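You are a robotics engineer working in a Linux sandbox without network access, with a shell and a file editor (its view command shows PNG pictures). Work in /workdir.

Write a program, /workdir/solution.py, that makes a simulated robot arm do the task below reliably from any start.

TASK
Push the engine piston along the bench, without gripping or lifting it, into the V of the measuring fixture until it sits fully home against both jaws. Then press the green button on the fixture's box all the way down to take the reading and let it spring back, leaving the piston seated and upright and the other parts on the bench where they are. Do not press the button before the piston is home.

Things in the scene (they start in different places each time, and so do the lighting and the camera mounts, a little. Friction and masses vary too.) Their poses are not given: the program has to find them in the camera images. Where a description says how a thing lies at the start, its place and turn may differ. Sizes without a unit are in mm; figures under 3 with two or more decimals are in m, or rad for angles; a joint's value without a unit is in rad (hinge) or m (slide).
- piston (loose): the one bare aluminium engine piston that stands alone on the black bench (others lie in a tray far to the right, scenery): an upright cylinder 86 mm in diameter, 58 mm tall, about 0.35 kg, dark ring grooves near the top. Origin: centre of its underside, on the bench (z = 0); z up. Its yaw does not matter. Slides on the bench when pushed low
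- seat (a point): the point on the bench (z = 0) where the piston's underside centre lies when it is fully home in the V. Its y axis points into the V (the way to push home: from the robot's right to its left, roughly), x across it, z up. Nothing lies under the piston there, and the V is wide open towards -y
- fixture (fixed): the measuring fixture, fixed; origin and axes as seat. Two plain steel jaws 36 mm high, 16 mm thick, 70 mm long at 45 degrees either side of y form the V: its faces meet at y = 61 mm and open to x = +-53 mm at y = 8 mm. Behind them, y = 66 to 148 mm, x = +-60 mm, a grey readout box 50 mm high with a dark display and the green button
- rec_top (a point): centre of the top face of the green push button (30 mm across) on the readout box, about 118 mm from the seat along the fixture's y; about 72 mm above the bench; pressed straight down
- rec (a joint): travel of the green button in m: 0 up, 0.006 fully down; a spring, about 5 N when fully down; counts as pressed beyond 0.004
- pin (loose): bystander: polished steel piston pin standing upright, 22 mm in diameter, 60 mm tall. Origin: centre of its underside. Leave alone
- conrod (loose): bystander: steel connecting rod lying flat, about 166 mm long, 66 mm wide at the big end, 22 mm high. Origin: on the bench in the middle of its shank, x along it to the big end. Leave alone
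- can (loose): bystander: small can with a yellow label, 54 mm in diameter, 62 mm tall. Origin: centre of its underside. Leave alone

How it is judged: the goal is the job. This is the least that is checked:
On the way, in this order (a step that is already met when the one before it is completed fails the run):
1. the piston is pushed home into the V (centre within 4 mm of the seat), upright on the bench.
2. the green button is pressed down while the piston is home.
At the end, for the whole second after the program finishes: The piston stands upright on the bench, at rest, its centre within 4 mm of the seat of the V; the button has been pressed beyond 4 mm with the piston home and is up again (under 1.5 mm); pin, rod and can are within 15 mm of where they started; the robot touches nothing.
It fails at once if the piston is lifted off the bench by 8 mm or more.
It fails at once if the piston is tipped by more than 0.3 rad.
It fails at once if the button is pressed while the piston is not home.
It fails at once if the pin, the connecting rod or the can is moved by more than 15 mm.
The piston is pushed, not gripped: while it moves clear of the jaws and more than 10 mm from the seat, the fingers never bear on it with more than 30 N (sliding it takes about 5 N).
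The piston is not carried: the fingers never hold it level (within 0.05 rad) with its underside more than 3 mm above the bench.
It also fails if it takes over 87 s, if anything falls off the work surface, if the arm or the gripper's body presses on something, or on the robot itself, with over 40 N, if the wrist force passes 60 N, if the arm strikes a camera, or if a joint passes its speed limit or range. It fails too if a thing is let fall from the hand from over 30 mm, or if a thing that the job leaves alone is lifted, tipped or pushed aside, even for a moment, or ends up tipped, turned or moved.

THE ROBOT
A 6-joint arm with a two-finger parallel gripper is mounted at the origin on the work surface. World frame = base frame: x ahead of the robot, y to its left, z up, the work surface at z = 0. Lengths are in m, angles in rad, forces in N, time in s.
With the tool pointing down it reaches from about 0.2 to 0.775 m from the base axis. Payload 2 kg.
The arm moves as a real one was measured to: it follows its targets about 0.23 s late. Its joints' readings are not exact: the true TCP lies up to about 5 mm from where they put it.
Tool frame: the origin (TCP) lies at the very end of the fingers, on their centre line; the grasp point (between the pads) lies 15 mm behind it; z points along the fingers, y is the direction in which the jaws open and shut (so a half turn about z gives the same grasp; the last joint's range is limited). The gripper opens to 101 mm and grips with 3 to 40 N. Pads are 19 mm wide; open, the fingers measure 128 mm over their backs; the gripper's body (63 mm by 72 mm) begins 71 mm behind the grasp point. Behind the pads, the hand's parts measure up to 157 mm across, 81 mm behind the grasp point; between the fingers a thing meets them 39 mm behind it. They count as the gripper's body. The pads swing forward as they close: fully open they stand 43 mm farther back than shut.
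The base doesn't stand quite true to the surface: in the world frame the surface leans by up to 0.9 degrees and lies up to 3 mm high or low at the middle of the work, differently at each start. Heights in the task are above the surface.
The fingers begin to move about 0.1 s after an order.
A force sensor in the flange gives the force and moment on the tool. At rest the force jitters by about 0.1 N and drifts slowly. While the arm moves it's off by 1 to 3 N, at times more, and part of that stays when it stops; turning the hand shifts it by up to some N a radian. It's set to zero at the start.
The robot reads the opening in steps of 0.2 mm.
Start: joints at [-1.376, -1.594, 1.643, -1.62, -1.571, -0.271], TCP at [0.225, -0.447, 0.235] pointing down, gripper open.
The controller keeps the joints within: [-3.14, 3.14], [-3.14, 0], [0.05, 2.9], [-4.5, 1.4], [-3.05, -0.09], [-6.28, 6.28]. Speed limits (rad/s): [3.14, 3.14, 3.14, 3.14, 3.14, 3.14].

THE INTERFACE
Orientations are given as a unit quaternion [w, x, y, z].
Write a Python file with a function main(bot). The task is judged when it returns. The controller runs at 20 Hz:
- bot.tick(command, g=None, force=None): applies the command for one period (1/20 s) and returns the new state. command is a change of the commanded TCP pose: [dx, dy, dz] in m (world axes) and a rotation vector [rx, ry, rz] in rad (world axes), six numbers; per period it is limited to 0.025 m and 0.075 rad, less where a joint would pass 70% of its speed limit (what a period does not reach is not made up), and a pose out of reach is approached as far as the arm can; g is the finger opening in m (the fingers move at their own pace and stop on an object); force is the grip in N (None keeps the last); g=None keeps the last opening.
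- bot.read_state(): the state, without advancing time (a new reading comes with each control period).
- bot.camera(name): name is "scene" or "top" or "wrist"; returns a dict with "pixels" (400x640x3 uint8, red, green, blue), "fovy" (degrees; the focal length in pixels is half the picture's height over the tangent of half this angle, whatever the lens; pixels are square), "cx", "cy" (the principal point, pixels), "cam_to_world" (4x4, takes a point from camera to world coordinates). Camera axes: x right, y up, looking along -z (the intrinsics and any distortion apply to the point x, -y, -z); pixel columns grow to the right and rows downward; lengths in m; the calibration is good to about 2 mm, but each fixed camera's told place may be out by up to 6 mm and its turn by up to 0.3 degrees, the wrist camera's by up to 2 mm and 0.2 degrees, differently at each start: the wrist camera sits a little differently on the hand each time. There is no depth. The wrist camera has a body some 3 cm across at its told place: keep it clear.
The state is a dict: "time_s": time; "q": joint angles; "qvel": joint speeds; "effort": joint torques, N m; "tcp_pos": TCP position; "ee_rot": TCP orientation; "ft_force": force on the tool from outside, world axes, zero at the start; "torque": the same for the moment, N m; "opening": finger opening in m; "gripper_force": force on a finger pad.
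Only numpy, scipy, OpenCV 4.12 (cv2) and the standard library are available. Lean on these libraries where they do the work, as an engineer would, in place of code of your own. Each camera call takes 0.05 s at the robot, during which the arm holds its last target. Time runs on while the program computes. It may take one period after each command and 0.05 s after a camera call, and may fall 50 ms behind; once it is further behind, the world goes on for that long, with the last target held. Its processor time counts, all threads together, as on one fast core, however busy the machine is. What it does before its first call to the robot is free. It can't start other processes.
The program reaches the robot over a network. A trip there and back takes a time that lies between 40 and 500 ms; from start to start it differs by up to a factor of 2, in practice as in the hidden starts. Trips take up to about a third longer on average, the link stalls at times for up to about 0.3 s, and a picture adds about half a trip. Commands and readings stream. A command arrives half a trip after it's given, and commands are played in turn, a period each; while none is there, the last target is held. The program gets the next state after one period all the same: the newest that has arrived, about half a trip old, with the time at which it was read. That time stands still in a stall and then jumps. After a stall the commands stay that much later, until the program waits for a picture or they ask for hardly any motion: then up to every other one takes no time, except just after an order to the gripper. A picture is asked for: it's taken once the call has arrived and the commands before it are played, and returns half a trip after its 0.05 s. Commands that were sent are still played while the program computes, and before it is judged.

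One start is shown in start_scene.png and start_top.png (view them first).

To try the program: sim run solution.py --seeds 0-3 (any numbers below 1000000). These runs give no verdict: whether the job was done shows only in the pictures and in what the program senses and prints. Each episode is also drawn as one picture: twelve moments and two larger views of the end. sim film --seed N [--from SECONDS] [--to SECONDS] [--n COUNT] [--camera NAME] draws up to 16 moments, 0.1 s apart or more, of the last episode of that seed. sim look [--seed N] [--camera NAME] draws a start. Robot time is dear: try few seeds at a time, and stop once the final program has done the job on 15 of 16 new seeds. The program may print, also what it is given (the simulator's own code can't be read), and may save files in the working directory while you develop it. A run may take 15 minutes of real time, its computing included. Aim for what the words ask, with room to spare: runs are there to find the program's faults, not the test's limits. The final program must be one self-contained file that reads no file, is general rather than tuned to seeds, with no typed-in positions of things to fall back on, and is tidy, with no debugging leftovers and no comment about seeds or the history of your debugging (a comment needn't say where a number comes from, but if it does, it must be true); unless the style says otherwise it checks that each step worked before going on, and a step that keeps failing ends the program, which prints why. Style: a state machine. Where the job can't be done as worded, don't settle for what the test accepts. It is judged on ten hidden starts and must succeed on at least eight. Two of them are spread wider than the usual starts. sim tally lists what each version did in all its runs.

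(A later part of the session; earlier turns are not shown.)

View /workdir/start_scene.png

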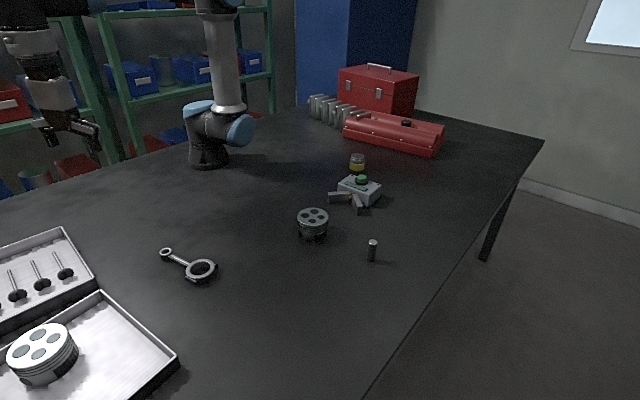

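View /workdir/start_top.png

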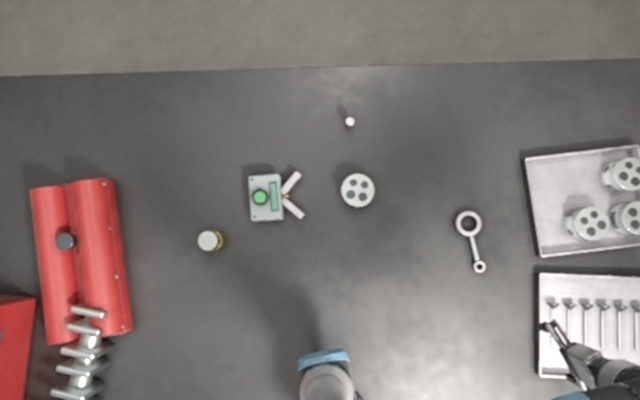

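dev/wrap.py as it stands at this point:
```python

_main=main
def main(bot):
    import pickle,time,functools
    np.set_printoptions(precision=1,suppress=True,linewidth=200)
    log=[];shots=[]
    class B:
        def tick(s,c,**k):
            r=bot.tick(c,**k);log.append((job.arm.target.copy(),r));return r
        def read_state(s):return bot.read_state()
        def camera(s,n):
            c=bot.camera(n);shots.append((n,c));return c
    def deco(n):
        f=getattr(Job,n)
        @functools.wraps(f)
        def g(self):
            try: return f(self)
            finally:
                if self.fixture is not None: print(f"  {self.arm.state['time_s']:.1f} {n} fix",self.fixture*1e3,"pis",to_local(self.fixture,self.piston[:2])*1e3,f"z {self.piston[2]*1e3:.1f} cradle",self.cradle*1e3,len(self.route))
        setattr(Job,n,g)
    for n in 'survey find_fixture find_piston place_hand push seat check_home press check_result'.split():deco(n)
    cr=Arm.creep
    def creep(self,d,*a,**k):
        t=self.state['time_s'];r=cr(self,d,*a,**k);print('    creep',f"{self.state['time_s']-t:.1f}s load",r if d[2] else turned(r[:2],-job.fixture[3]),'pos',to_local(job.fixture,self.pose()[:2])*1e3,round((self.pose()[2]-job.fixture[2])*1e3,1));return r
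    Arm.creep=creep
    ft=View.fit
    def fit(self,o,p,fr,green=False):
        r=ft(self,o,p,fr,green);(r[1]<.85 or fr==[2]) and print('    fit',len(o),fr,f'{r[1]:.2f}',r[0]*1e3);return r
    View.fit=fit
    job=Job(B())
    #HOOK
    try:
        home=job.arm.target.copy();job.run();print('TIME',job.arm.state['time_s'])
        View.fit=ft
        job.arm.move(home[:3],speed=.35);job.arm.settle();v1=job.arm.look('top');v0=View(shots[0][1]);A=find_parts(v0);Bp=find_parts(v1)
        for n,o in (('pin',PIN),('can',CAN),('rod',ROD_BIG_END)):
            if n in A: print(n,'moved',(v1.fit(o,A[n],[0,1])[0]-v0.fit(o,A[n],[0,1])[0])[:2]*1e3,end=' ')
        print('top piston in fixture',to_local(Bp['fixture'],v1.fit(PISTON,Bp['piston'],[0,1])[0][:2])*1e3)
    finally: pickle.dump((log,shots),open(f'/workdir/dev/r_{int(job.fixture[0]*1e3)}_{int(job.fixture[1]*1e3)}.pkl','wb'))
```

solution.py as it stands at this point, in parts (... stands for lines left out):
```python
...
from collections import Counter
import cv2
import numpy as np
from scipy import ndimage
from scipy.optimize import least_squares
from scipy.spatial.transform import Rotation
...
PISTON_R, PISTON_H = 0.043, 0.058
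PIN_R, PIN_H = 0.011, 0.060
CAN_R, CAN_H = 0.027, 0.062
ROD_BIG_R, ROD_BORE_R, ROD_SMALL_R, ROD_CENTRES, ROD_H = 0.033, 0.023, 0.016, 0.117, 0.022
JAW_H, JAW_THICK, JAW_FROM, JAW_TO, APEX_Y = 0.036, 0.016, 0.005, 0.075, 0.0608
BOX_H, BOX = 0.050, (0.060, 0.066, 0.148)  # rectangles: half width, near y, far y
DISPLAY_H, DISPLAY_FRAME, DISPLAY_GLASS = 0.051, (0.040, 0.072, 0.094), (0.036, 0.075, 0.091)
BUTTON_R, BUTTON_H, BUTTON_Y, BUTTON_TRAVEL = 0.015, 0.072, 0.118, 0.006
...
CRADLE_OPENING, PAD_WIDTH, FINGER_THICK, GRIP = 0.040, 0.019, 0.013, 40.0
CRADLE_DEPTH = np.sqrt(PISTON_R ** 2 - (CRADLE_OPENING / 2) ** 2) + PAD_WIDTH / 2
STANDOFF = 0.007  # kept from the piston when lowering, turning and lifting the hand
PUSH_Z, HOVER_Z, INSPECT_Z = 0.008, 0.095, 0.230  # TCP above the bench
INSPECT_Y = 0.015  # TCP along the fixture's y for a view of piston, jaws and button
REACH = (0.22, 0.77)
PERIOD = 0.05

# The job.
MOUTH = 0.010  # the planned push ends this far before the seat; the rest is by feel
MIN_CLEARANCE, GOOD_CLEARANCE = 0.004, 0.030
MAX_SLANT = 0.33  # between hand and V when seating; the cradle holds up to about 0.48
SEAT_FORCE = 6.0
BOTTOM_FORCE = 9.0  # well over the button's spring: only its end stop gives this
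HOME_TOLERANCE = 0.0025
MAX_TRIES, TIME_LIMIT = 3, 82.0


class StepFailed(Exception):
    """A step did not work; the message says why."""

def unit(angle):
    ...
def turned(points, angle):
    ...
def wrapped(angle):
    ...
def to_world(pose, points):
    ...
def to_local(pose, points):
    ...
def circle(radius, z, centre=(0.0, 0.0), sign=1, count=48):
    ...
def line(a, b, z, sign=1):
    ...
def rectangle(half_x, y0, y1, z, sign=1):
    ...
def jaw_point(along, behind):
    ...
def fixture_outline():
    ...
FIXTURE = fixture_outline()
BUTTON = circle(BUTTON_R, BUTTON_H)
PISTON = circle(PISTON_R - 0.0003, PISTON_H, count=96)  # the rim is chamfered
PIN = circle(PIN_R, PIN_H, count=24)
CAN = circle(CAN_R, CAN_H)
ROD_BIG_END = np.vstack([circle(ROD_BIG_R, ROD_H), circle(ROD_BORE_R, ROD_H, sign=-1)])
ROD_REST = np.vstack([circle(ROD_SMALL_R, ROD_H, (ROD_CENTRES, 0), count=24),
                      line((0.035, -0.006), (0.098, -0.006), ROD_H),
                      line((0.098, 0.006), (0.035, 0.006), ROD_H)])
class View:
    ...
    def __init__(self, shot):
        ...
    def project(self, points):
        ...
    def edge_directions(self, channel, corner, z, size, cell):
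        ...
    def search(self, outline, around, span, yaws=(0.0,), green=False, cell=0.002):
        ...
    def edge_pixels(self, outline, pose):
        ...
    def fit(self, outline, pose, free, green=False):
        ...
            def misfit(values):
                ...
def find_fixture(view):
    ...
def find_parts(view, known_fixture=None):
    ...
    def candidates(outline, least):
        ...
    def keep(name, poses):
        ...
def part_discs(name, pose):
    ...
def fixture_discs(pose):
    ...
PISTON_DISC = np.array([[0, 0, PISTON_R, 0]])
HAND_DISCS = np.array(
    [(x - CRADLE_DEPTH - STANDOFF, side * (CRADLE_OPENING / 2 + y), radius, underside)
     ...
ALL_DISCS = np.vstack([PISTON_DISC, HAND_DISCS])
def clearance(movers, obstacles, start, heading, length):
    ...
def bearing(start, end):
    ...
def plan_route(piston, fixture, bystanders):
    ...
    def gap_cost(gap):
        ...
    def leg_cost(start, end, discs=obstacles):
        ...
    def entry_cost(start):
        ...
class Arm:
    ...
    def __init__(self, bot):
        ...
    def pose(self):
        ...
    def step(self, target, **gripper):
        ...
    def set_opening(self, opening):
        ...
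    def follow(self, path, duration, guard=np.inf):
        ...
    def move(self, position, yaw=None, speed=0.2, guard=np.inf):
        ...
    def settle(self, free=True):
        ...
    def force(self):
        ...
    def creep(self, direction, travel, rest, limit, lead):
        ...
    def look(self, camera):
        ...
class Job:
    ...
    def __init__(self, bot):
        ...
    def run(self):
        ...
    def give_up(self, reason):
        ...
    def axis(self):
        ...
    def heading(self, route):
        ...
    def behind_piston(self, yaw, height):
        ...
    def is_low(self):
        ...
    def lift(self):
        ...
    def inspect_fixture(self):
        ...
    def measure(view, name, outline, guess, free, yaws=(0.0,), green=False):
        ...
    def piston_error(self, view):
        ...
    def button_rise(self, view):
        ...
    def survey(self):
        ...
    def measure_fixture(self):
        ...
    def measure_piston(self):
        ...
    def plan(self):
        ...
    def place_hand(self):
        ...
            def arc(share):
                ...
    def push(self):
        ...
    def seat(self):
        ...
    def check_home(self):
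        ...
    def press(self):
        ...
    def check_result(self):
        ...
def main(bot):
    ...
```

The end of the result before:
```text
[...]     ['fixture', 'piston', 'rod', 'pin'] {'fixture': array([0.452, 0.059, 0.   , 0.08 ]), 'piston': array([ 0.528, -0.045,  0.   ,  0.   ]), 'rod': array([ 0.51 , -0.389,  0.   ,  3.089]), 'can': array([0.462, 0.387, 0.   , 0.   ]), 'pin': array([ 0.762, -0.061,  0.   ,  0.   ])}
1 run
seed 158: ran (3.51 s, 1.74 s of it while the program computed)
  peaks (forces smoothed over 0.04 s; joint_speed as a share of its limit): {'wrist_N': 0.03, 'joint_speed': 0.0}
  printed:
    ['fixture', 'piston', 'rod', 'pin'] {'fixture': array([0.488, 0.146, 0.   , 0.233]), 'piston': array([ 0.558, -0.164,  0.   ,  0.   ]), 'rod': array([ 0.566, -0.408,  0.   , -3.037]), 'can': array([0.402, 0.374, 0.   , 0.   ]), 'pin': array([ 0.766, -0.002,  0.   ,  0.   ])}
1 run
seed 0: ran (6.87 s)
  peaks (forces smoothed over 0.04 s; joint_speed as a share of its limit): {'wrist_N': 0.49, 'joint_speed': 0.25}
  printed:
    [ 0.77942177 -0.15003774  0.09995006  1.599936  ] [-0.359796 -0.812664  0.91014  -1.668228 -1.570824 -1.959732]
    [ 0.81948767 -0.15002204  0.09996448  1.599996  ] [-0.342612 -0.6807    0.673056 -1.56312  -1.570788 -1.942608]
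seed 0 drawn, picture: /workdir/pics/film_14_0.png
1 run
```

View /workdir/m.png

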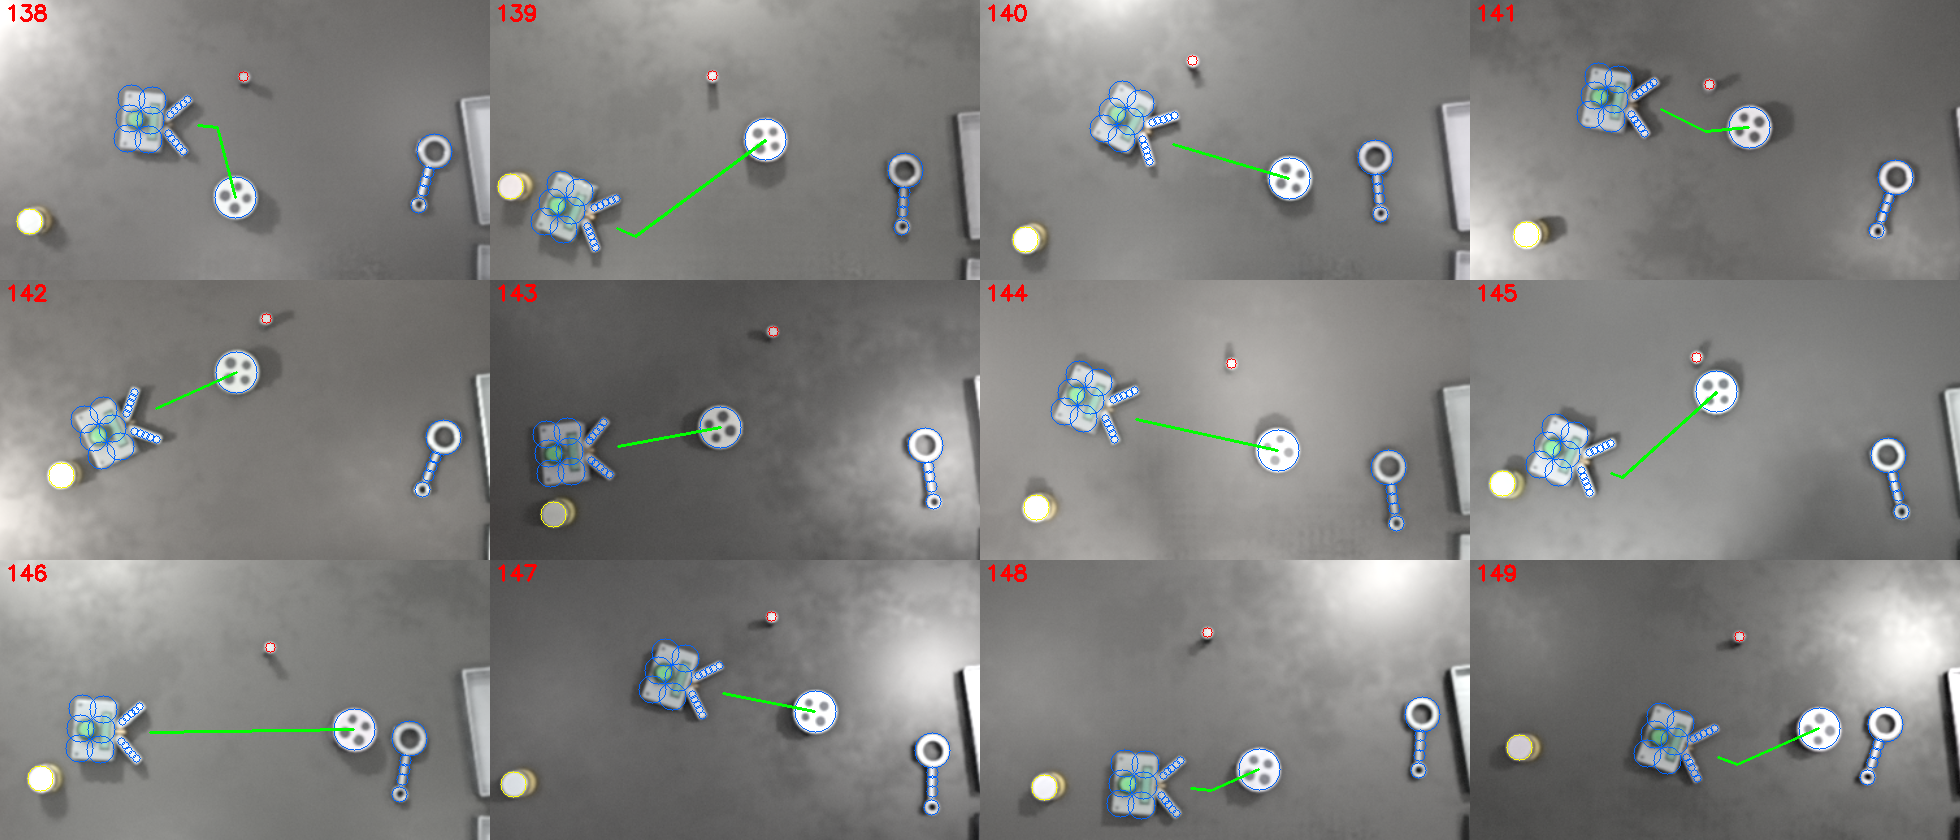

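```bash
cd /workdir; cat solution.py dev/wrap.py > dev/t.py; for s in 141 145 146; do sim run dev/t.py --seeds $s | grep -v -e "fit 48 \[2\]" -e place_hand; done; sed -n '/^class Job/,$p' solution.py; awk 'length>100' solution.py
```

```text
seed 141: stopped at 0.00 s: the program stopped with an error, or used up its computing time (0.0 s)
  peaks (forces smoothed over 0.04 s; joint_speed as a share of its limit): {'wrist_N': 0.0, 'joint_speed': 0.0}
  printed:
    Traceback (most recent call last):
      File "/workdir/dev/t.py", line 690, in main
      File "/workdir/dev/t.py", line 683, in deco
        f=getattr(Job,n)
    AttributeError: type object 'Job' has no attribute 'find_fixture'
1 run
seed 145: stopped at 0.00 s: the program stopped with an error, or used up its computing time (0.0 s)
  peaks (forces smoothed over 0.04 s; joint_speed as a share of its limit): {'wrist_N': 0.0, 'joint_speed': 0.0}
  printed:
    Traceback (most recent call last):
      File "/workdir/dev/t.py", line 690, in main
      File "/workdir/dev/t.py", line 683, in deco
        f=getattr(Job,n)
    AttributeError: type object 'Job' has no attribute 'find_fixture'
1 run
seed 146: stopped at 0.00 s: the program stopped with an error, or used up its computing time (0.0 s)
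  peaks (forces smoothed over 0.04 s; joint_speed as a share of its limit): {'wrist_N': 0.0, 'joint_speed': 0.0}
  printed:
    Traceback (most recent call last):
      File "/workdir/dev/t.py", line 690, in main
      File "/workdir/dev/t.py", line 683, in deco
        f=getattr(Job,n)
    AttributeError: type object 'Job' has no attribute 'find_fixture'
1 run
class Job:
    """Each state is a method that does a step, checks it and returns the next state."""

    def __init__(self, bot):
        self.arm = Arm(bot)
        self.fixture = self.piston = self.button = self.bystanders = None
        self.rise_before = None  # of the button, before it is pressed
        self.registered = False  # whether the bystanders have had the piston's correction
        self.cradle = np.array([CRADLE_DEPTH, 0.0])  # the pushed piston, seen from the hand
        self.route = []

    def run(self):
        pushing = (self.plan, self.place_hand, self.push, self.seat, self.check_home)
        retry_from = dict.fromkeys(pushing, self.measure_piston) | {self.press: self.check_home}
        failures = Counter()
        state = self.survey
        while state is not None:
            if self.arm.state["time_s"] > TIME_LIMIT:
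                return self.give_up(f"out of time before {state.__name__}")
            try:
                state = state()
            except StepFailed as failure:
                print(f"{state.__name__} failed: {failure}")
                failures[state] += 1
                if failures[state] >= MAX_TRIES:
                    return self.give_up(f"{state.__name__} keeps failing: {failure}")
                state = retry_from.get(state, state)
        print("Done: the piston is home and the reading is taken.")

    def give_up(self, reason):
        print(f"Stopped: {reason}")
        if self.fixture is not None:
            self.lift()

    # Helpers.

    @property
    def axis(self):
        return self.fixture[3] + np.pi / 2

    def heading(self, route):
        """The hand's yaw for the next leg, kept within half a turn of the V's axis."""
        if not route:
            return self.axis
        return self.axis + wrapped(bearing(self.piston[:2], route[0])[0] - self.axis)

    def behind_piston(self, yaw, height):
        offset = turned(self.cradle + [STANDOFF, 0], yaw)
        return np.r_[self.piston[:2] - offset, self.piston[2] + height]

    def is_low(self):
        return self.arm.target[2] < self.fixture[2] + BOX_H

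    def lift(self):
        """Bring the hand above all parts, drawing it off the piston first."""
        arm = self.arm
        if self.is_low():
            arm.move(arm.target[:3] - np.r_[STANDOFF * unit(arm.target[3]), 0], speed=0.02)
        height = max(self.fixture[2], self.piston[2]) + HOVER_Z
        if arm.target[2] < height - 0.005:
            arm.move(np.r_[arm.target[:2], height], speed=0.12)

    def inspect_fixture(self):
        self.lift()
        self.arm.set_opening(CRADLE_OPENING)
        self.arm.move(np.r_[to_world(self.fixture, [0, INSPECT_Y]), self.fixture[2] + INSPECT_Z],
                      self.axis)
        self.arm.settle()
        view = self.arm.look("wrist")
        yaws = self.fixture[3] + np.radians(np.arange(-6, 7, 2.0))
        self.fixture = self.measure(view, "fixture", FIXTURE, self.fixture, [0, 1, 2, 3], yaws)
        return view

    @staticmethod
    def measure(view, name, outline, guess, free, yaws=(0.0,), green=False):
        for _, pose in view.search(outline, guess, 0.035, yaws, green)[:2]:
            pose, agreement = view.fit(outline, pose, free, green)
            if agreement > 0.55 and abs(pose[2] - guess[2]) < 0.02:
                return pose
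        raise StepFailed(f"the wrist camera cannot make out the {name}")

    def piston_error(self, view):
        guess = np.r_[self.piston[:2], self.fixture[2], 0]
        self.piston = self.measure(view, "piston", PISTON, guess, [0, 1])
        return np.linalg.norm(self.piston[:2] - self.fixture[:2])

    def button_rise(self, view):
        """How much higher than nominal the button looks above the fixture."""
        pose, agreement = view.fit(BUTTON, self.button, [2], green=True)
        if agreement < 0.5:
            raise StepFailed("the wrist camera cannot make out the button")
        return pose[2] - self.fixture[2]

    # States.

    def survey(self):
        """Find all parts from above; the scene camera fills in what glare hides."""
        names = ("fixture", "piston", "pin", "rod", "can")
        parts = find_parts(self.arm.look("top"))
        if len(parts) < len(names):
            others = find_parts(self.arm.look("scene"), parts.get("fixture"))
            shifts = [parts[name] - others[name] for name in parts if name in others]
            shift = np.median(shifts, axis=0) * [1, 1, 0, 0] if shifts else 0
            parts = {name: pose + shift for name, pose in others.items()} | parts
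        missing = [name for name in names if name not in parts]
        if missing:
            raise StepFailed("cannot find: " + ", ".join(missing))
        self.fixture, self.piston = parts["fixture"], parts["piston"]
        self.bystanders = np.vstack([part_discs(name, parts[name]) for name in names[2:]])
        return self.measure_fixture

    def measure_fixture(self):
        """Measure it from close by, and shift the other parts into the arm's own frame."""
        rough = self.fixture
        self.inspect_fixture()
        self.piston[:3] += self.fixture[:3] - rough[:3]
        self.bystanders[:, :2] += self.fixture[:2] - rough[:2]
        return self.measure_piston

    def measure_piston(self):
        """Measure it from above; the first time, its neighbours get the same correction."""
        self.lift()
        yaw = self.heading(plan_route(self.piston[:2], self.fixture, self.bystanders))
        self.arm.move(self.behind_piston(yaw, HOVER_Z), yaw)
        self.arm.settle()
        rough = self.piston
        self.piston = self.measure(self.arm.look("wrist"), "piston", PISTON, rough, [0, 1, 2])
        if not self.registered:
            self.bystanders[:, :2] += self.piston[:2] - rough[:2]
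            self.registered = True
        return self.plan

    def plan(self):
        self.route = plan_route(self.piston[:2], self.fixture, self.bystanders)
        return self.place_hand

    def place_hand(self):
        """Get behind the piston: around it on the bench if there is room, else from above."""
        arm = self.arm
        start, yaw = arm.target[3], self.heading(self.route)
        obstacles = np.vstack([self.bystanders, fixture_discs(self.fixture)])
        room = clearance(HAND_DISCS, obstacles, self.piston[:2], np.linspace(start, yaw, 20), 0)
        if self.is_low() and room.min() > 0.012:
            def arc(share):
                angle = start + share * (yaw - start)
                return np.r_[self.behind_piston(angle, PUSH_Z), angle]

            arm.move(arc(0)[:3], speed=0.03)
            arm.follow(arc, 0.3 + abs(yaw - start) / 0.7, guard=20)
        else:
            self.lift()
            arm.move(self.behind_piston(yaw, HOVER_Z), yaw)
            arm.settle()
            arm.move(self.behind_piston(yaw, PUSH_Z), speed=0.06, guard=12)
        arm.settle()
        return self.push if self.route else self.seat

    def push(self):
        """Push one leg and see that the piston came along."""
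        arm, goal = self.arm, self.route.pop(0)
        left = [np.linalg.norm(point - self.fixture[:2]) for point in (goal, self.piston[:2])]
        bench = np.interp(left[0], [0, left[1]], [self.fixture[2], self.piston[2]])
        try:
            arm.move(np.r_[goal - turned(self.cradle, arm.target[3]), bench + PUSH_Z],
                     speed=0.045, guard=12)
            arm.settle()
        finally:
            self.piston = np.r_[to_world(arm.pose(), self.cradle), bench, 0]
        self.piston = self.measure(arm.look("wrist"), "piston", PISTON, self.piston, [0, 1, 2])
        cradle = to_local(arm.pose(), self.piston[:2])
        if np.linalg.norm(cradle - [CRADLE_DEPTH, 0]) > 0.006:
            raise StepFailed("the piston slipped out of the cradle")
        self.cradle = cradle
        slanting = abs(arm.target[3] - self.axis) > MAX_SLANT + 0.03
        return self.place_hand if self.route or slanting else self.seat

    def seat(self):
        """Push home by feel, giving way sideways until both jaws bear."""
        arm = self.arm
        inward, sideways = np.r_[unit(self.axis), 0], np.r_[unit(self.fixture[3]), 0]
        off_axis = to_local(self.fixture, to_world(arm.target, self.cradle))[0]
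        arm.move(arm.target[:3] - off_axis * sideways, speed=0.01)
        arm.settle()
        rest = arm.force()
        for _ in range(4):
            load = arm.creep(inward, 2 * MOUTH + STANDOFF + 0.005, rest, SEAT_FORCE, lead=0.0025)
            if abs(load @ sideways) < 0.3 * abs(load @ inward):
                break
            arm.move(arm.target[:3] + sideways * (load @ sideways) / 6000, speed=0.01)
            arm.settle(free=False)
        self.piston[:2] = to_world(arm.pose(), self.cradle)
        return self.check_home

    def check_home(self):
        """See piston and jaws in one picture; only a piston that is home leads on."""
        view = self.inspect_fixture()
        error = self.piston_error(view)
        if error > HOME_TOLERANCE:
            raise StepFailed(f"the piston is {error * 1000:.1f} mm from the seat")
        guess = np.r_[to_world(self.fixture, [0, BUTTON_Y]), self.fixture[2], 0]
        self.button = self.measure(view, "button", BUTTON, guess, [0, 1], green=True)
        self.rise_before = self.button_rise(view)
        print(f"The piston is home, {error * 1000:.1f} mm from the seat.")
        return self.press

    def press(self):
        """Press with shut fingers until the button meets its stop, and let it go."""
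        arm = self.arm
        top = self.button[:3] + [0, 0, BUTTON_H]
        arm.set_opening(0.0)
        arm.move(top + [0, 0, 0.025], speed=0.15)
        arm.move(top + [0, 0, 0.005], speed=0.04)
        arm.settle()
        if arm.state["opening"] > 0.003:
            raise StepFailed("the fingers did not shut")
        load = arm.creep(np.array([0, 0, -1.0]), 0.022, arm.force(), BOTTOM_FORCE, lead=0.0012)
        depth = top[2] - arm.state["tcp_pos"][2]
        arm.move(top + [0, 0, 0.005], speed=0.02)
        if depth < BUTTON_TRAVEL - 0.004:
            raise StepFailed("the fingers were stopped before the button was down")
        print(f"The button is at its stop, pressed with {load[2]:.0f} N.")
        return self.check_result

    def check_result(self):
        """From clear above: the button is up again and the piston is still home."""
        view = self.inspect_fixture()
        if self.rise_before - self.button_rise(view) > BUTTON_TRAVEL / 2:
            raise StepFailed("the button has not come back up")
        error = self.piston_error(view)
        if error > HOME_TOLERANCE + 0.0005:
            raise StepFailed(f"the piston is now {error * 1000:.1f} mm from the seat")
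        return None


def main(bot):
    Job(bot).run()
```

```bash
cd /workdir; sed -i 's/find_fixture find_piston/measure_fixture measure_piston/' dev/wrap.py
sed -i 's/if depth < BUTTON_TRAVEL - 0.004:/if depth < BUTTON_TRAVEL - HEIGHT_ERROR:/; s/^HOME_TOLERANCE = 0.0025/HOME_TOLERANCE = 0.0025\nHEIGHT_ERROR = 0.005  # allowed between a height seen and a height felt/' solution.py
cat solution.py dev/wrap.py > dev/t.py; for s in 141 145 146; do sim run dev/t.py --seeds $s | grep -v -e "fit 48 \[2\]" -e place_hand; done
```

```text
seed 141: ran (48.27 s, 2.77 s of it while the program computed)
  peaks (forces smoothed over 0.04 s; joint_speed as a share of its limit): {'wrist_N': 17.99, 'joint_speed': 0.32}
  printed:
        fit 262 [0, 1, 3] 0.82 [ 662.5   95.5    0.  -177.2]
      0.2 survey fix [ 662.5   95.5    0.  -177.2] pis [  -6.2 -192.1] z 0.0 cradle [47.6  0. ] 0
      5.9 measure_fixture fix [ 665.6   98.     7.8 -170.2] pis [  -7.6 -192.1] z 7.8 cradle [47.6  0. ] 0
      8.8 measure_piston fix [ 665.6   98.     7.8 -170.2] pis [  -8.  -190.9] z 7.5 cradle [47.6  0. ] 0
      14.9 push fix [ 665.6   98.     7.8 -170.2] pis [ -28.8 -106. ] z 8.0 cradle [47.2 -0.5] 1
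      20.4 push fix [ 665.6   98.     7.8 -170.2] pis [ 0.1 -9.9] z 9.0 cradle [47.5 -0.4] 0
        creep 4.8s load [  0.2 -15.3] pos [-13.7 -44.4] 8.3
      25.7 seat fix [ 665.6   98.     7.8 -170.2] pis [0.5 0.9] z 9.0 cradle [47.5 -0.4] 0
    The piston is home, 0.9 mm from the seat.
      29.3 check_home fix [ 665.6   97.9    7.3 -170.4] pis [-0.1 -0.9] z 7.3 cradle [47.5 -0.4] 0
        creep 6.3s load [-6.2 -1.5 16.7] pos [  0.2 118.2] 66.2
    The button is at its stop, pressed with 17 N.
      39.5 press fix [ 665.6   97.9    7.3 -170.4] pis [-0.1 -0.9] z 7.3 cradle [47.5 -0.4] 0
      42.1 check_result fix [ 665.5   97.9    7.3 -171.5] pis [ 0. -1.] z 7.3 cradle [47.5 -0.4] 0
    Done: the piston is home and the reading is taken.
    TIME 42.0583
    pin moved [-0.  0.] can moved [-0. -0.] rod moved [-0.1  0.1] top piston in fixture [-0.  -2.4]
seed 141 drawn, picture: /workdir/pics/film_18_141.png
1 run
seed 145: ran (53.34 s, 2.81 s of it while the program computed)
  peaks (forces smoothed over 0.04 s; joint_speed as a share of its limit): {'wrist_N': 22.25, 'joint_speed': 0.37}
  printed:
        fit 262 [0, 1, 3] 0.83 [ 507.5  177.7    0.  -408.2]
      0.2 survey fix [ 507.5  177.7    0.  -408.2] pis [ 230.5 -140. ] z 0.0 cradle [47.6  0. ] 0
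      5.9 measure_fixture fix [ 509.1  178.5   -0.1 -399.8] pis [ 229.3 -141.9] z -0.1 cradle [47.6  0. ] 0
      9.4 measure_piston fix [ 509.1  178.5   -0.1 -399.8] pis [ 230.7 -142.6] z 5.6 cradle [47.6  0. ] 0
      19.9 push fix [ 509.1  178.5   -0.1 -399.8] pis [  0.6 -34.7] z 3.1 cradle [47.5 -0.4] 1
      24.8 push fix [ 509.1  178.5   -0.1 -399.8] pis [ -0.3 -10. ] z 3.2 cradle [47.6  0. ] 0
        creep 5.4s load [ -1.3 -18.9] pos [  1.7 -46.4] 8.9
      30.8 seat fix [ 509.1  178.5   -0.1 -399.8] pis [0.5 1.2] z 3.2 cradle [47.6  0. ] 0
        fit 96 [0, 1] 0.82 [508.8 177.3  -0.4   0. ]
    The piston is home, 1.2 mm from the seat.
      34.5 check_home fix [ 509.1  178.5   -0.4 -400.3] pis [ 0.2 -1.2] z -0.4 cradle [47.6  0. ] 0
        creep 5.8s load [-8.1 -3.9 20.6] pos [ -0.  118.5] 67.5
    The button is at its stop, pressed with 21 N.
      44.3 press fix [ 509.1  178.5   -0.4 -400.3] pis [ 0.2 -1.2] z -0.4 cradle [47.6  0. ] 0
        fit 96 [0, 1] 0.83 [508.8 177.1  -0.5   0. ]
      46.9 check_result fix [ 509.1  178.4   -0.5 -400. ] pis [ 0.2 -1.3] z -0.5 cradle [47.6  0. ] 0
    Done: the piston is home and the reading is taken.
    TIME 46.9333
    pin moved [-0.  0.] can moved [ 0.1 -0.1] rod moved [-0.1  0.1] top piston in fixture [ 0.  -0.8]
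seed 145 drawn, picture: /workdir/pics/film_19_145.png
1 run
seed 146: ran (50.36 s, 2.67 s of it while the program computed)
  peaks (forces smoothed over 0.04 s; joint_speed as a share of its limit): {'wrist_N': 23.65, 'joint_speed': 0.36}
  printed:
        fit 262 [0, 1, 3] 0.82 [536.  151.6   0.  -52.8]
      0.2 survey fix [536.  151.6   0.  -52.8] pis [  28.4 -423.1] z 0.0 cradle [47.6  0. ] 0
      5.5 measure_fixture fix [536.7 146.7  -0.7 -55.1] pis [  29.4 -423. ] z -0.7 cradle [47.6  0. ] 0
      9.5 measure_piston fix [536.7 146.7  -0.7 -55.1] pis [  28.6 -422.5] z 7.0 cradle [47.6  0. ] 0
      22.9 push fix [536.7 146.7  -0.7 -55.1] pis [  2.  -10.1] z 2.7 cradle [47.5 -1.9] 0
        creep 4.5s load [ -3.1 -16. ] pos [  1.4 -46.9] 8.2
      28.4 seat fix [536.7 146.7  -0.7 -55.1] pis [0.1 0.6] z 2.7 cradle [47.5 -1.9] 0
        fit 96 [0, 1] 0.73 [537.  146.6  -0.6   0. ]
    The piston is home, 0.3 mm from the seat.
      32.1 check_home fix [536.7 146.8  -0.6 -55.3] pis [ 0.2 -0.2] z -0.6 cradle [47.5 -1.9] 0
        creep 5.8s load [-8.1 -3.8 22. ] pos [  0.3 118.3] 66.9
    The button is at its stop, pressed with 22 N.
      41.6 press fix [536.7 146.8  -0.6 -55.3] pis [ 0.2 -0.2] z -0.6 cradle [47.5 -1.9] 0
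        fit 96 [0, 1] 0.70 [537.  146.4  -0.8   0. ]
      44.2 check_result fix [536.8 146.8  -0.8 -55.2] pis [ 0.2 -0.3] z -0.8 cradle [47.5 -1.9] 0
    Done: the piston is home and the reading is taken.
    TIME 44.1667
    pin moved [ 0.1 -0.1] can moved [-0.1  0.1] rod moved [ 0.  -0.1] top piston in fixture [-0.5 -1.8]
seed 146 drawn, picture: /workdir/pics/film_20_146.png
1 run
```

```bash
cd /workdir; cat > dev/a7.py <<'E'
import sys;sys.path.insert(0,'.')
from solution import *
import pickle,glob
np.set_printoptions(precision=1,suppress=True,linewidth=200);ims=[]
for f in sorted(glob.glob('dev/r_*')):
    l,shots=pickle.load(open(f,'rb'));c=[c for n,c in shots if n=='wrist'][-1];v=View(c)
    F=find_fixture(View(shots[0][1]));F=Job.measure(v,'f',FIXTURE,F,[0,1,2,3],F[3]+np.radians([-2,0,2]));o=[]
    for fr in ([0,1],[0,1,2]):
        p,a=v.fit(PISTON,F,fr);o+=[to_local(F,p[:2])*1e3,round((p[2]-F[2])*1e3,1),round(a,2)]
    print(f,round(v.fit(FIXTURE,F,[0,1,2,3])[1],2),*o);ims.append(cv2.resize(c['pixels'][0:220,240:430,::-1],None,fx=2,fy=2))
cv2.imwrite('m.png',np.vstack([np.hstack(ims[i:i+5]) for i in (0,5)]))
E
python3 dev/a7.py
```

View /workdir/m.png

```text
dev/r_509_178.pkl 0.95 [ 0.2 -1.3] 0.0 0.83 [-0.3  0.1] 4.5 0.98
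dev/r_532_127.pkl 0.99 [-0.2 -1. ] 0.0 0.96 [-0.3 -0.2] 3.8 1.0
dev/r_536_146.pkl 0.92 [ 0.2 -0.3] 0.0 0.69 [-0.4  0.8] 5.7 1.0
dev/r_553_24.pkl 0.91 [-0.1 -1.2] 0.0 0.86 [-0.2  0.3] 4.0 1.0
dev/r_592_128.pkl 0.92 [-0.2 -0.6] 0.0 0.97 [-0.4  0.5] 4.2 1.0
dev/r_606_103.pkl 0.93 [-0.2 -1. ] 0.0 0.99 [-0.3 -0.1] 3.0 1.0
dev/r_610_74.pkl 0.9 [ 0.  -0.9] 0.0 1.0 [-0.1  0.2] 3.8 1.0
dev/r_615_155.pkl 0.92 [ 0.2 -1. ] 0.0 0.84 [-0.1  0.2] 3.7 1.0
dev/r_620_25.pkl 0.97 [ 0.1 -0.6] 0.0 0.97 [ 0.  -0.3] 1.1 1.0
dev/r_665_97.pkl 0.94 [ 0.  -0.9] 0.0 0.83 [-0.3  0.3] 3.8 1.0
```

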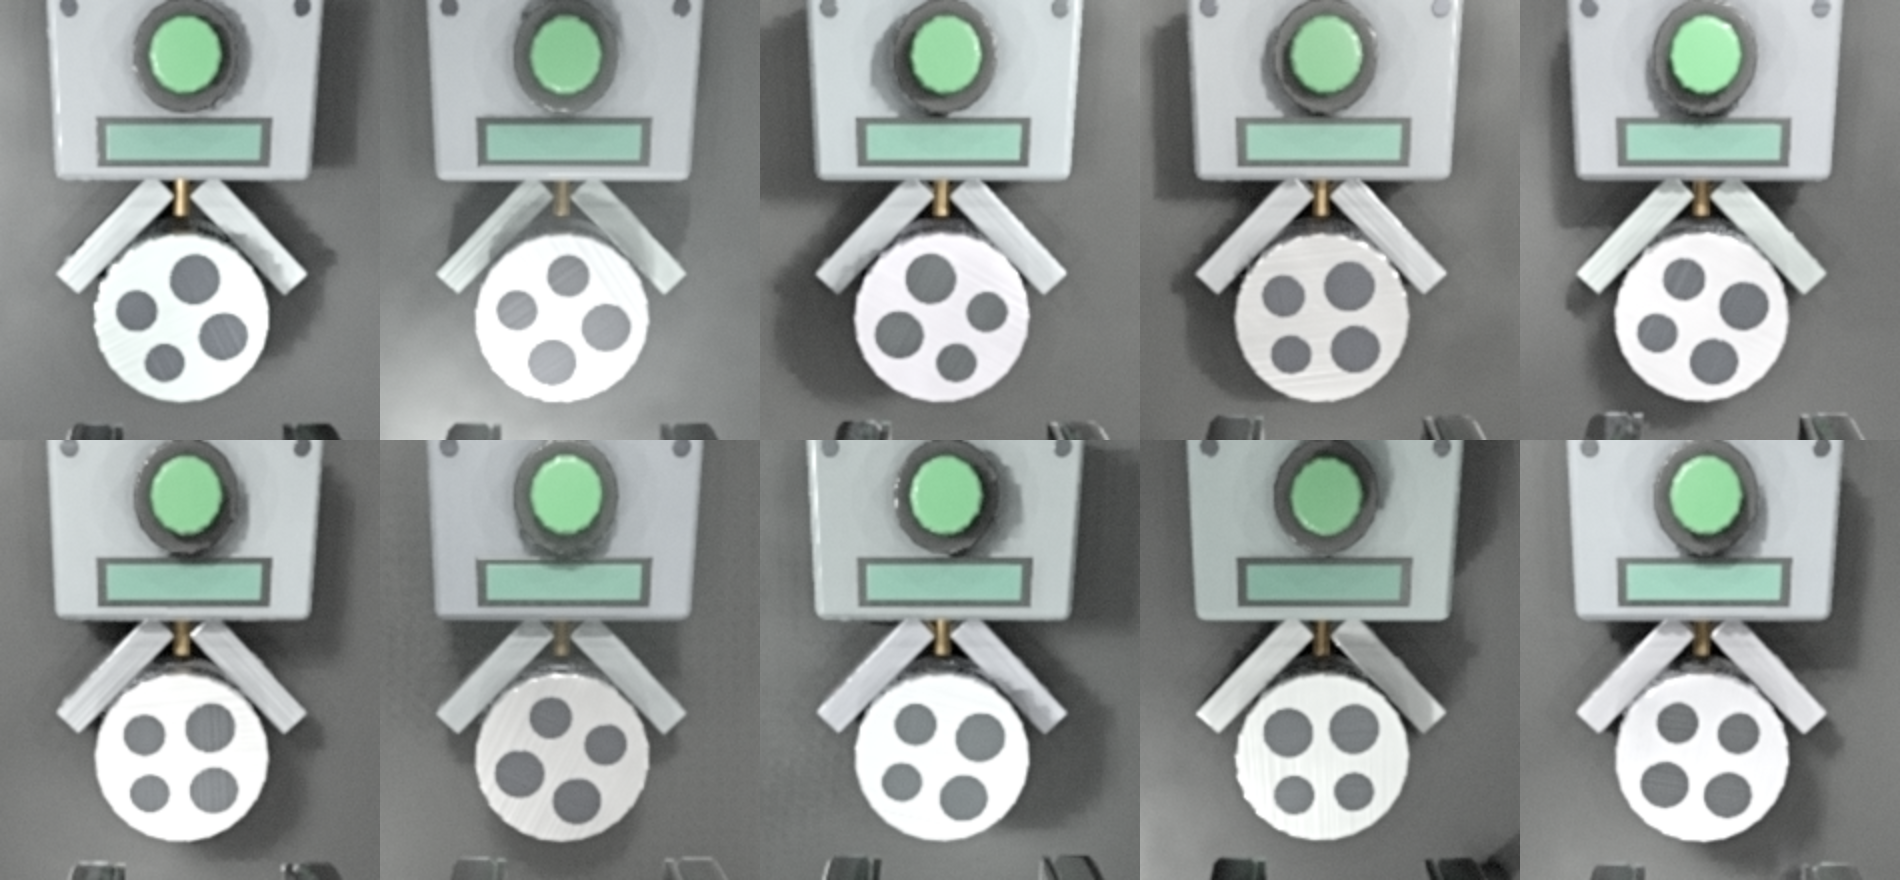

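```bash
cd /workdir; python3 - <<'E'
s=open('solution.py').read()
a='PISTON, guess, [0, 1])';assert s.count(a)==1
s=s.replace(a,'PISTON, guess, [0, 1, 2])').replace("HOME_TOLERANCE = 0.0025","HOME_TOLERANCE = 0.002")
open('solution.py','w').write(s)
E
python3 -m pyflakes solution.py 2>/dev/null; sim run solution.py --seeds 5000-5003;  sim run solution.py --seeds 5004-5007
```

```text
seed 5000: ran (45.88 s, 1.24 s of it while the program computed)
  peaks (forces smoothed over 0.04 s; joint_speed as a share of its limit): {'wrist_N': 28.27, 'joint_speed': 0.44}
  printed:
    The piston is home, 0.6 mm from the seat.
    The button is at its stop, pressed with 26 N.
    Done: the piston is home and the reading is taken.
seed 5001: ran (37.51 s, 1.27 s of it while the program computed)
  peaks (forces smoothed over 0.04 s; joint_speed as a share of its limit): {'wrist_N': 21.67, 'joint_speed': 0.21}
  printed:
    The piston is home, 0.7 mm from the seat.
    The button is at its stop, pressed with 20 N.
    Done: the piston is home and the reading is taken.
seed 5002: ran (46.32 s, 1.27 s of it while the program computed)
  peaks (forces smoothed over 0.04 s; joint_speed as a share of its limit): {'wrist_N': 20.15, 'joint_speed': 0.22}
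  printed:
    The piston is home, 0.6 mm from the seat.
    The button is at its stop, pressed with 18 N.
    Done: the piston is home and the reading is taken.
seed 5003: ran (43.31 s, 1.23 s of it while the program computed)
  peaks (forces smoothed over 0.04 s; joint_speed as a share of its limit): {'wrist_N': 28.86, 'joint_speed': 0.26}
  printed:
    The piston is home, 0.4 mm from the seat.
    The button is at its stop, pressed with 26 N.
    Done: the piston is home and the reading is taken.
seed 5000 drawn, picture: /workdir/pics/film_24_5000.png
seed 5001 drawn, picture: /workdir/pics/film_24_5001.png
seed 5002 drawn, picture: /workdir/pics/film_24_5002.png
seed 5003 drawn, picture: /workdir/pics/film_24_5003.png
4 run
seed 5004: ran (48.79 s, 1.27 s of it while the program computed)
  peaks (forces smoothed over 0.04 s; joint_speed as a share of its limit): {'wrist_N': 20.16, 'joint_speed': 0.26}
  printed:
    The piston is home, 0.4 mm from the seat.
    The button is at its stop, pressed with 19 N.
    Done: the piston is home and the reading is taken.
seed 5005: ran (38.62 s, 1.27 s of it while the program computed)
  peaks (forces smoothed over 0.04 s; joint_speed as a share of its limit): {'wrist_N': 22.82, 'joint_speed': 0.21}
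  printed:
    The piston is home, 0.1 mm from the seat.
    The button is at its stop, pressed with 22 N.
    Done: the piston is home and the reading is taken.
seed 5006: ran (42.29 s, 1.26 s of it while the program computed)
  peaks (forces smoothed over 0.04 s; joint_speed as a share of its limit): {'wrist_N': 22.93, 'joint_speed': 0.24}
  printed:
    The piston is home, 0.4 mm from the seat.
    The button is at its stop, pressed with 22 N.
    Done: the piston is home and the reading is taken.
seed 5007: ran (42.61 s, 1.25 s of it while the program computed)
  peaks (forces smoothed over 0.04 s; joint_speed as a share of its limit): {'wrist_N': 19.13, 'joint_speed': 0.2}
  printed:
    The piston is home, 0.1 mm from the seat.
    The button is at its stop, pressed with 18 N.
    Done: the piston is home and the reading is taken.
seed 5004 drawn, picture: /workdir/pics/film_28_5004.png
seed 5005 drawn, picture: /workdir/pics/film_28_5005.png
seed 5006 drawn, picture: /workdir/pics/film_28_5006.png
seed 5007 drawn, picture: /workdir/pics/film_28_5007.png
4 run
```

```bash
cd /workdir; sim run solution.py --seeds 5008-5011 | grep -v drawn;  sim run solution.py --seeds 5012-5015 | grep -v drawn; sim tally
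python3 - <<'E'
import cv2,numpy as np,glob,subprocess
ims=[]
for s in range(5000,5016):
    f=cv2.imread(glob.glob(f'pics/film_*_{s}.png')[0])
    p=subprocess.run(['sim','look','--seed',str(s),'--camera','top'],capture_output=True,text=True).stdout.split()[1]
    w=cv2.resize(f[675:935,190:430],(240,260));top=f[675:,600:]
    ims.append(np.hstack([w,cv2.resize(f[:225,:300],(347,260)),cv2.resize(f[450:675,900:],(347,260))]))
cv2.imwrite('m.png',np.vstack([np.hstack(ims[i:i+2]) for i in range(0,16,2)]))
E
```

View /workdir/m.png

```text
seed 5008: ran (44.63 s, 1.25 s of it while the program computed)
  peaks (forces smoothed over 0.04 s; joint_speed as a share of its limit): {'wrist_N': 24.48, 'joint_speed': 0.23}
  printed:
    The piston is home, 0.4 mm from the seat.
    The button is at its stop, pressed with 22 N.
    Done: the piston is home and the reading is taken.
seed 5009: ran (42.58 s, 1.31 s of it while the program computed)
  peaks (forces smoothed over 0.04 s; joint_speed as a share of its limit): {'wrist_N': 24.25, 'joint_speed': 0.37}
  printed:
    The piston is home, 0.4 mm from the seat.
    The button is at its stop, pressed with 22 N.
    Done: the piston is home and the reading is taken.
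seed 5010: ran (45.13 s, 1.28 s of it while the program computed)
  peaks (forces smoothed over 0.04 s; joint_speed as a share of its limit): {'wrist_N': 25.56, 'joint_speed': 0.3}
  printed:
    The piston is home, 0.3 mm from the seat.
    The button is at its stop, pressed with 24 N.
    Done: the piston is home and the reading is taken.
seed 5011: ran (44.53 s, 1.32 s of it while the program computed)
  peaks (forces smoothed over 0.04 s; joint_speed as a share of its limit): {'wrist_N': 28.07, 'joint_speed': 0.38}
  printed:
    The piston is home, 0.2 mm from the seat.
    The button is at its stop, pressed with 26 N.
    Done: the piston is home and the reading is taken.
4 run
seed 5012: ran (49.03 s, 1.3 s of it while the program computed)
  peaks (forces smoothed over 0.04 s; joint_speed as a share of its limit): {'wrist_N': 21.39, 'joint_speed': 0.22}
  printed:
    The piston is home, 0.3 mm from the seat.
    The button is at its stop, pressed with 20 N.
    Done: the piston is home and the reading is taken.
seed 5013: ran (44.51 s, 1.25 s of it while the program computed)
  peaks (forces smoothed over 0.04 s; joint_speed as a share of its limit): {'wrist_N': 25.95, 'joint_speed': 0.22}
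  printed:
    The piston is home, 0.6 mm from the seat.
    The button is at its stop, pressed with 24 N.
    Done: the piston is home and the reading is taken.
seed 5014: ran (42.63 s, 1.25 s of it while the program computed)
  peaks (forces smoothed over 0.04 s; joint_speed as a share of its limit): {'wrist_N': 27.91, 'joint_speed': 0.33}
  printed:
    The piston is home, 0.6 mm from the seat.
    The button is at its stop, pressed with 26 N.
    Done: the piston is home and the reading is taken.
seed 5015: ran (44.34 s, 1.28 s of it while the program computed)
  peaks (forces smoothed over 0.04 s; joint_speed as a share of its limit): {'wrist_N': 21.37, 'joint_speed': 0.23}
  printed:
    The piston is home, 0.4 mm from the seat.
    The button is at its stop, pressed with 20 N.
    Done: the piston is home and the reading is taken.
4 run
version 1, dev/probe0.py: 2 runs, on seeds 0-1; peak wrist force 0 N, highest fall 0 mm, largest shift of a thing to be left alone 0 mm
version 2, dev/probe1.py: 1 runs, on seeds 0; peak wrist force 15 N, highest fall 0 mm, largest shift of a thing to be left alone 0 mm
version 3, dev/t.py: 1 runs, on seeds 0; peak wrist force 20 N, highest fall 0 mm, largest shift of a thing to be left alone 0 mm
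version 4, dev/t.py: 4 runs, on seeds 16,21,47,50; peak wrist force 25 N, highest fall 0 mm, largest shift of a thing to be left alone 0 mm
version 5, dev/t.py: 1 runs, on seeds 9; peak wrist force 23 N, highest fall 0 mm, largest shift of a thing to be left alone 0 mm
version 6, dev/t.py: 1 runs, on seeds 57; peak wrist force 19 N, highest fall 0 mm, largest shift of a thing to be left alone 0 mm
version 7, dev/t.py: 3 runs, on seeds 78,96,158; peak wrist force 0 N, highest fall 0 mm, largest shift of a thing to be left alone 0 mm
version 8, dev/t.py: 1 runs, on seeds 0; peak wrist force 0 N, highest fall 0 mm, largest shift of a thing to be left alone 0 mm
version 9, dev/t.py: 3 runs, on seeds 141,145-146; peak wrist force 0 N, highest fall 0 mm, largest shift of a thing to be left alone 0 mm
version 10, dev/t.py: 3 runs, on seeds 141,145-146; peak wrist force 24 N, highest fall 0 mm, largest shift of a thing to be left alone 0 mm
version 11, solution.py as it stands: 16 runs, on seeds 5000-5015; peak wrist force 29 N, highest fall 0 mm, largest shift of a thing to be left alone 0 mm
```

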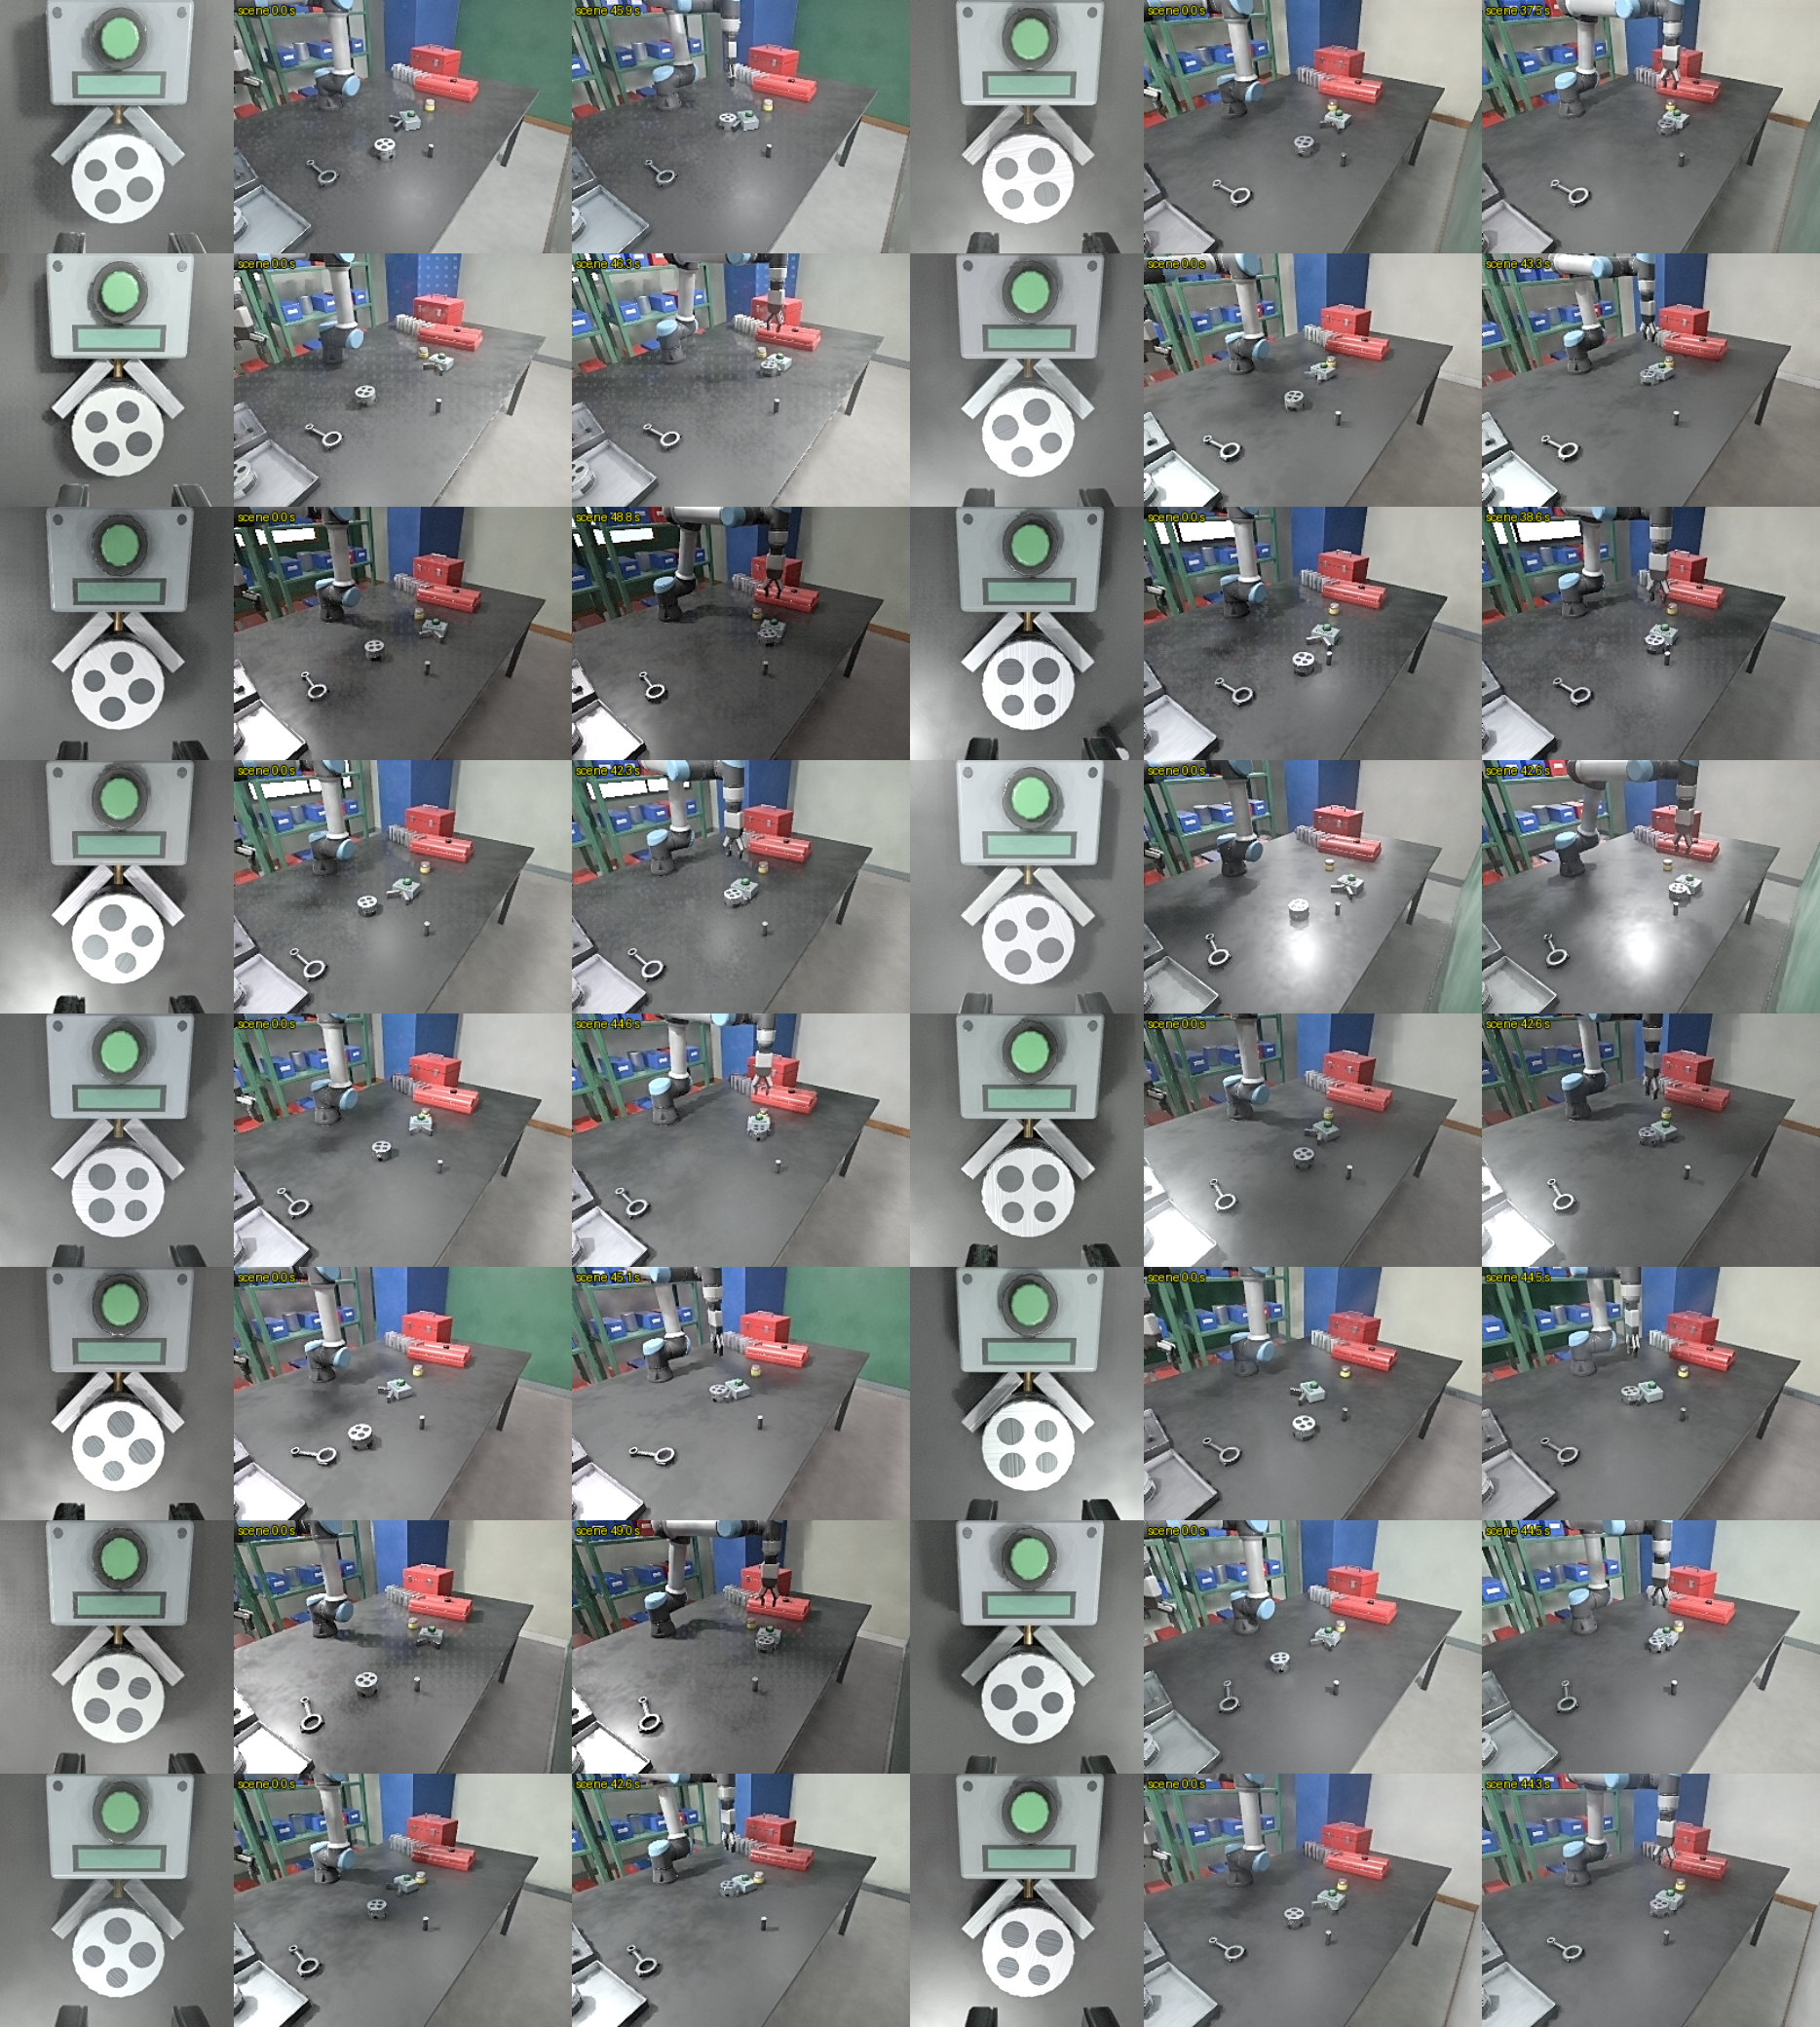

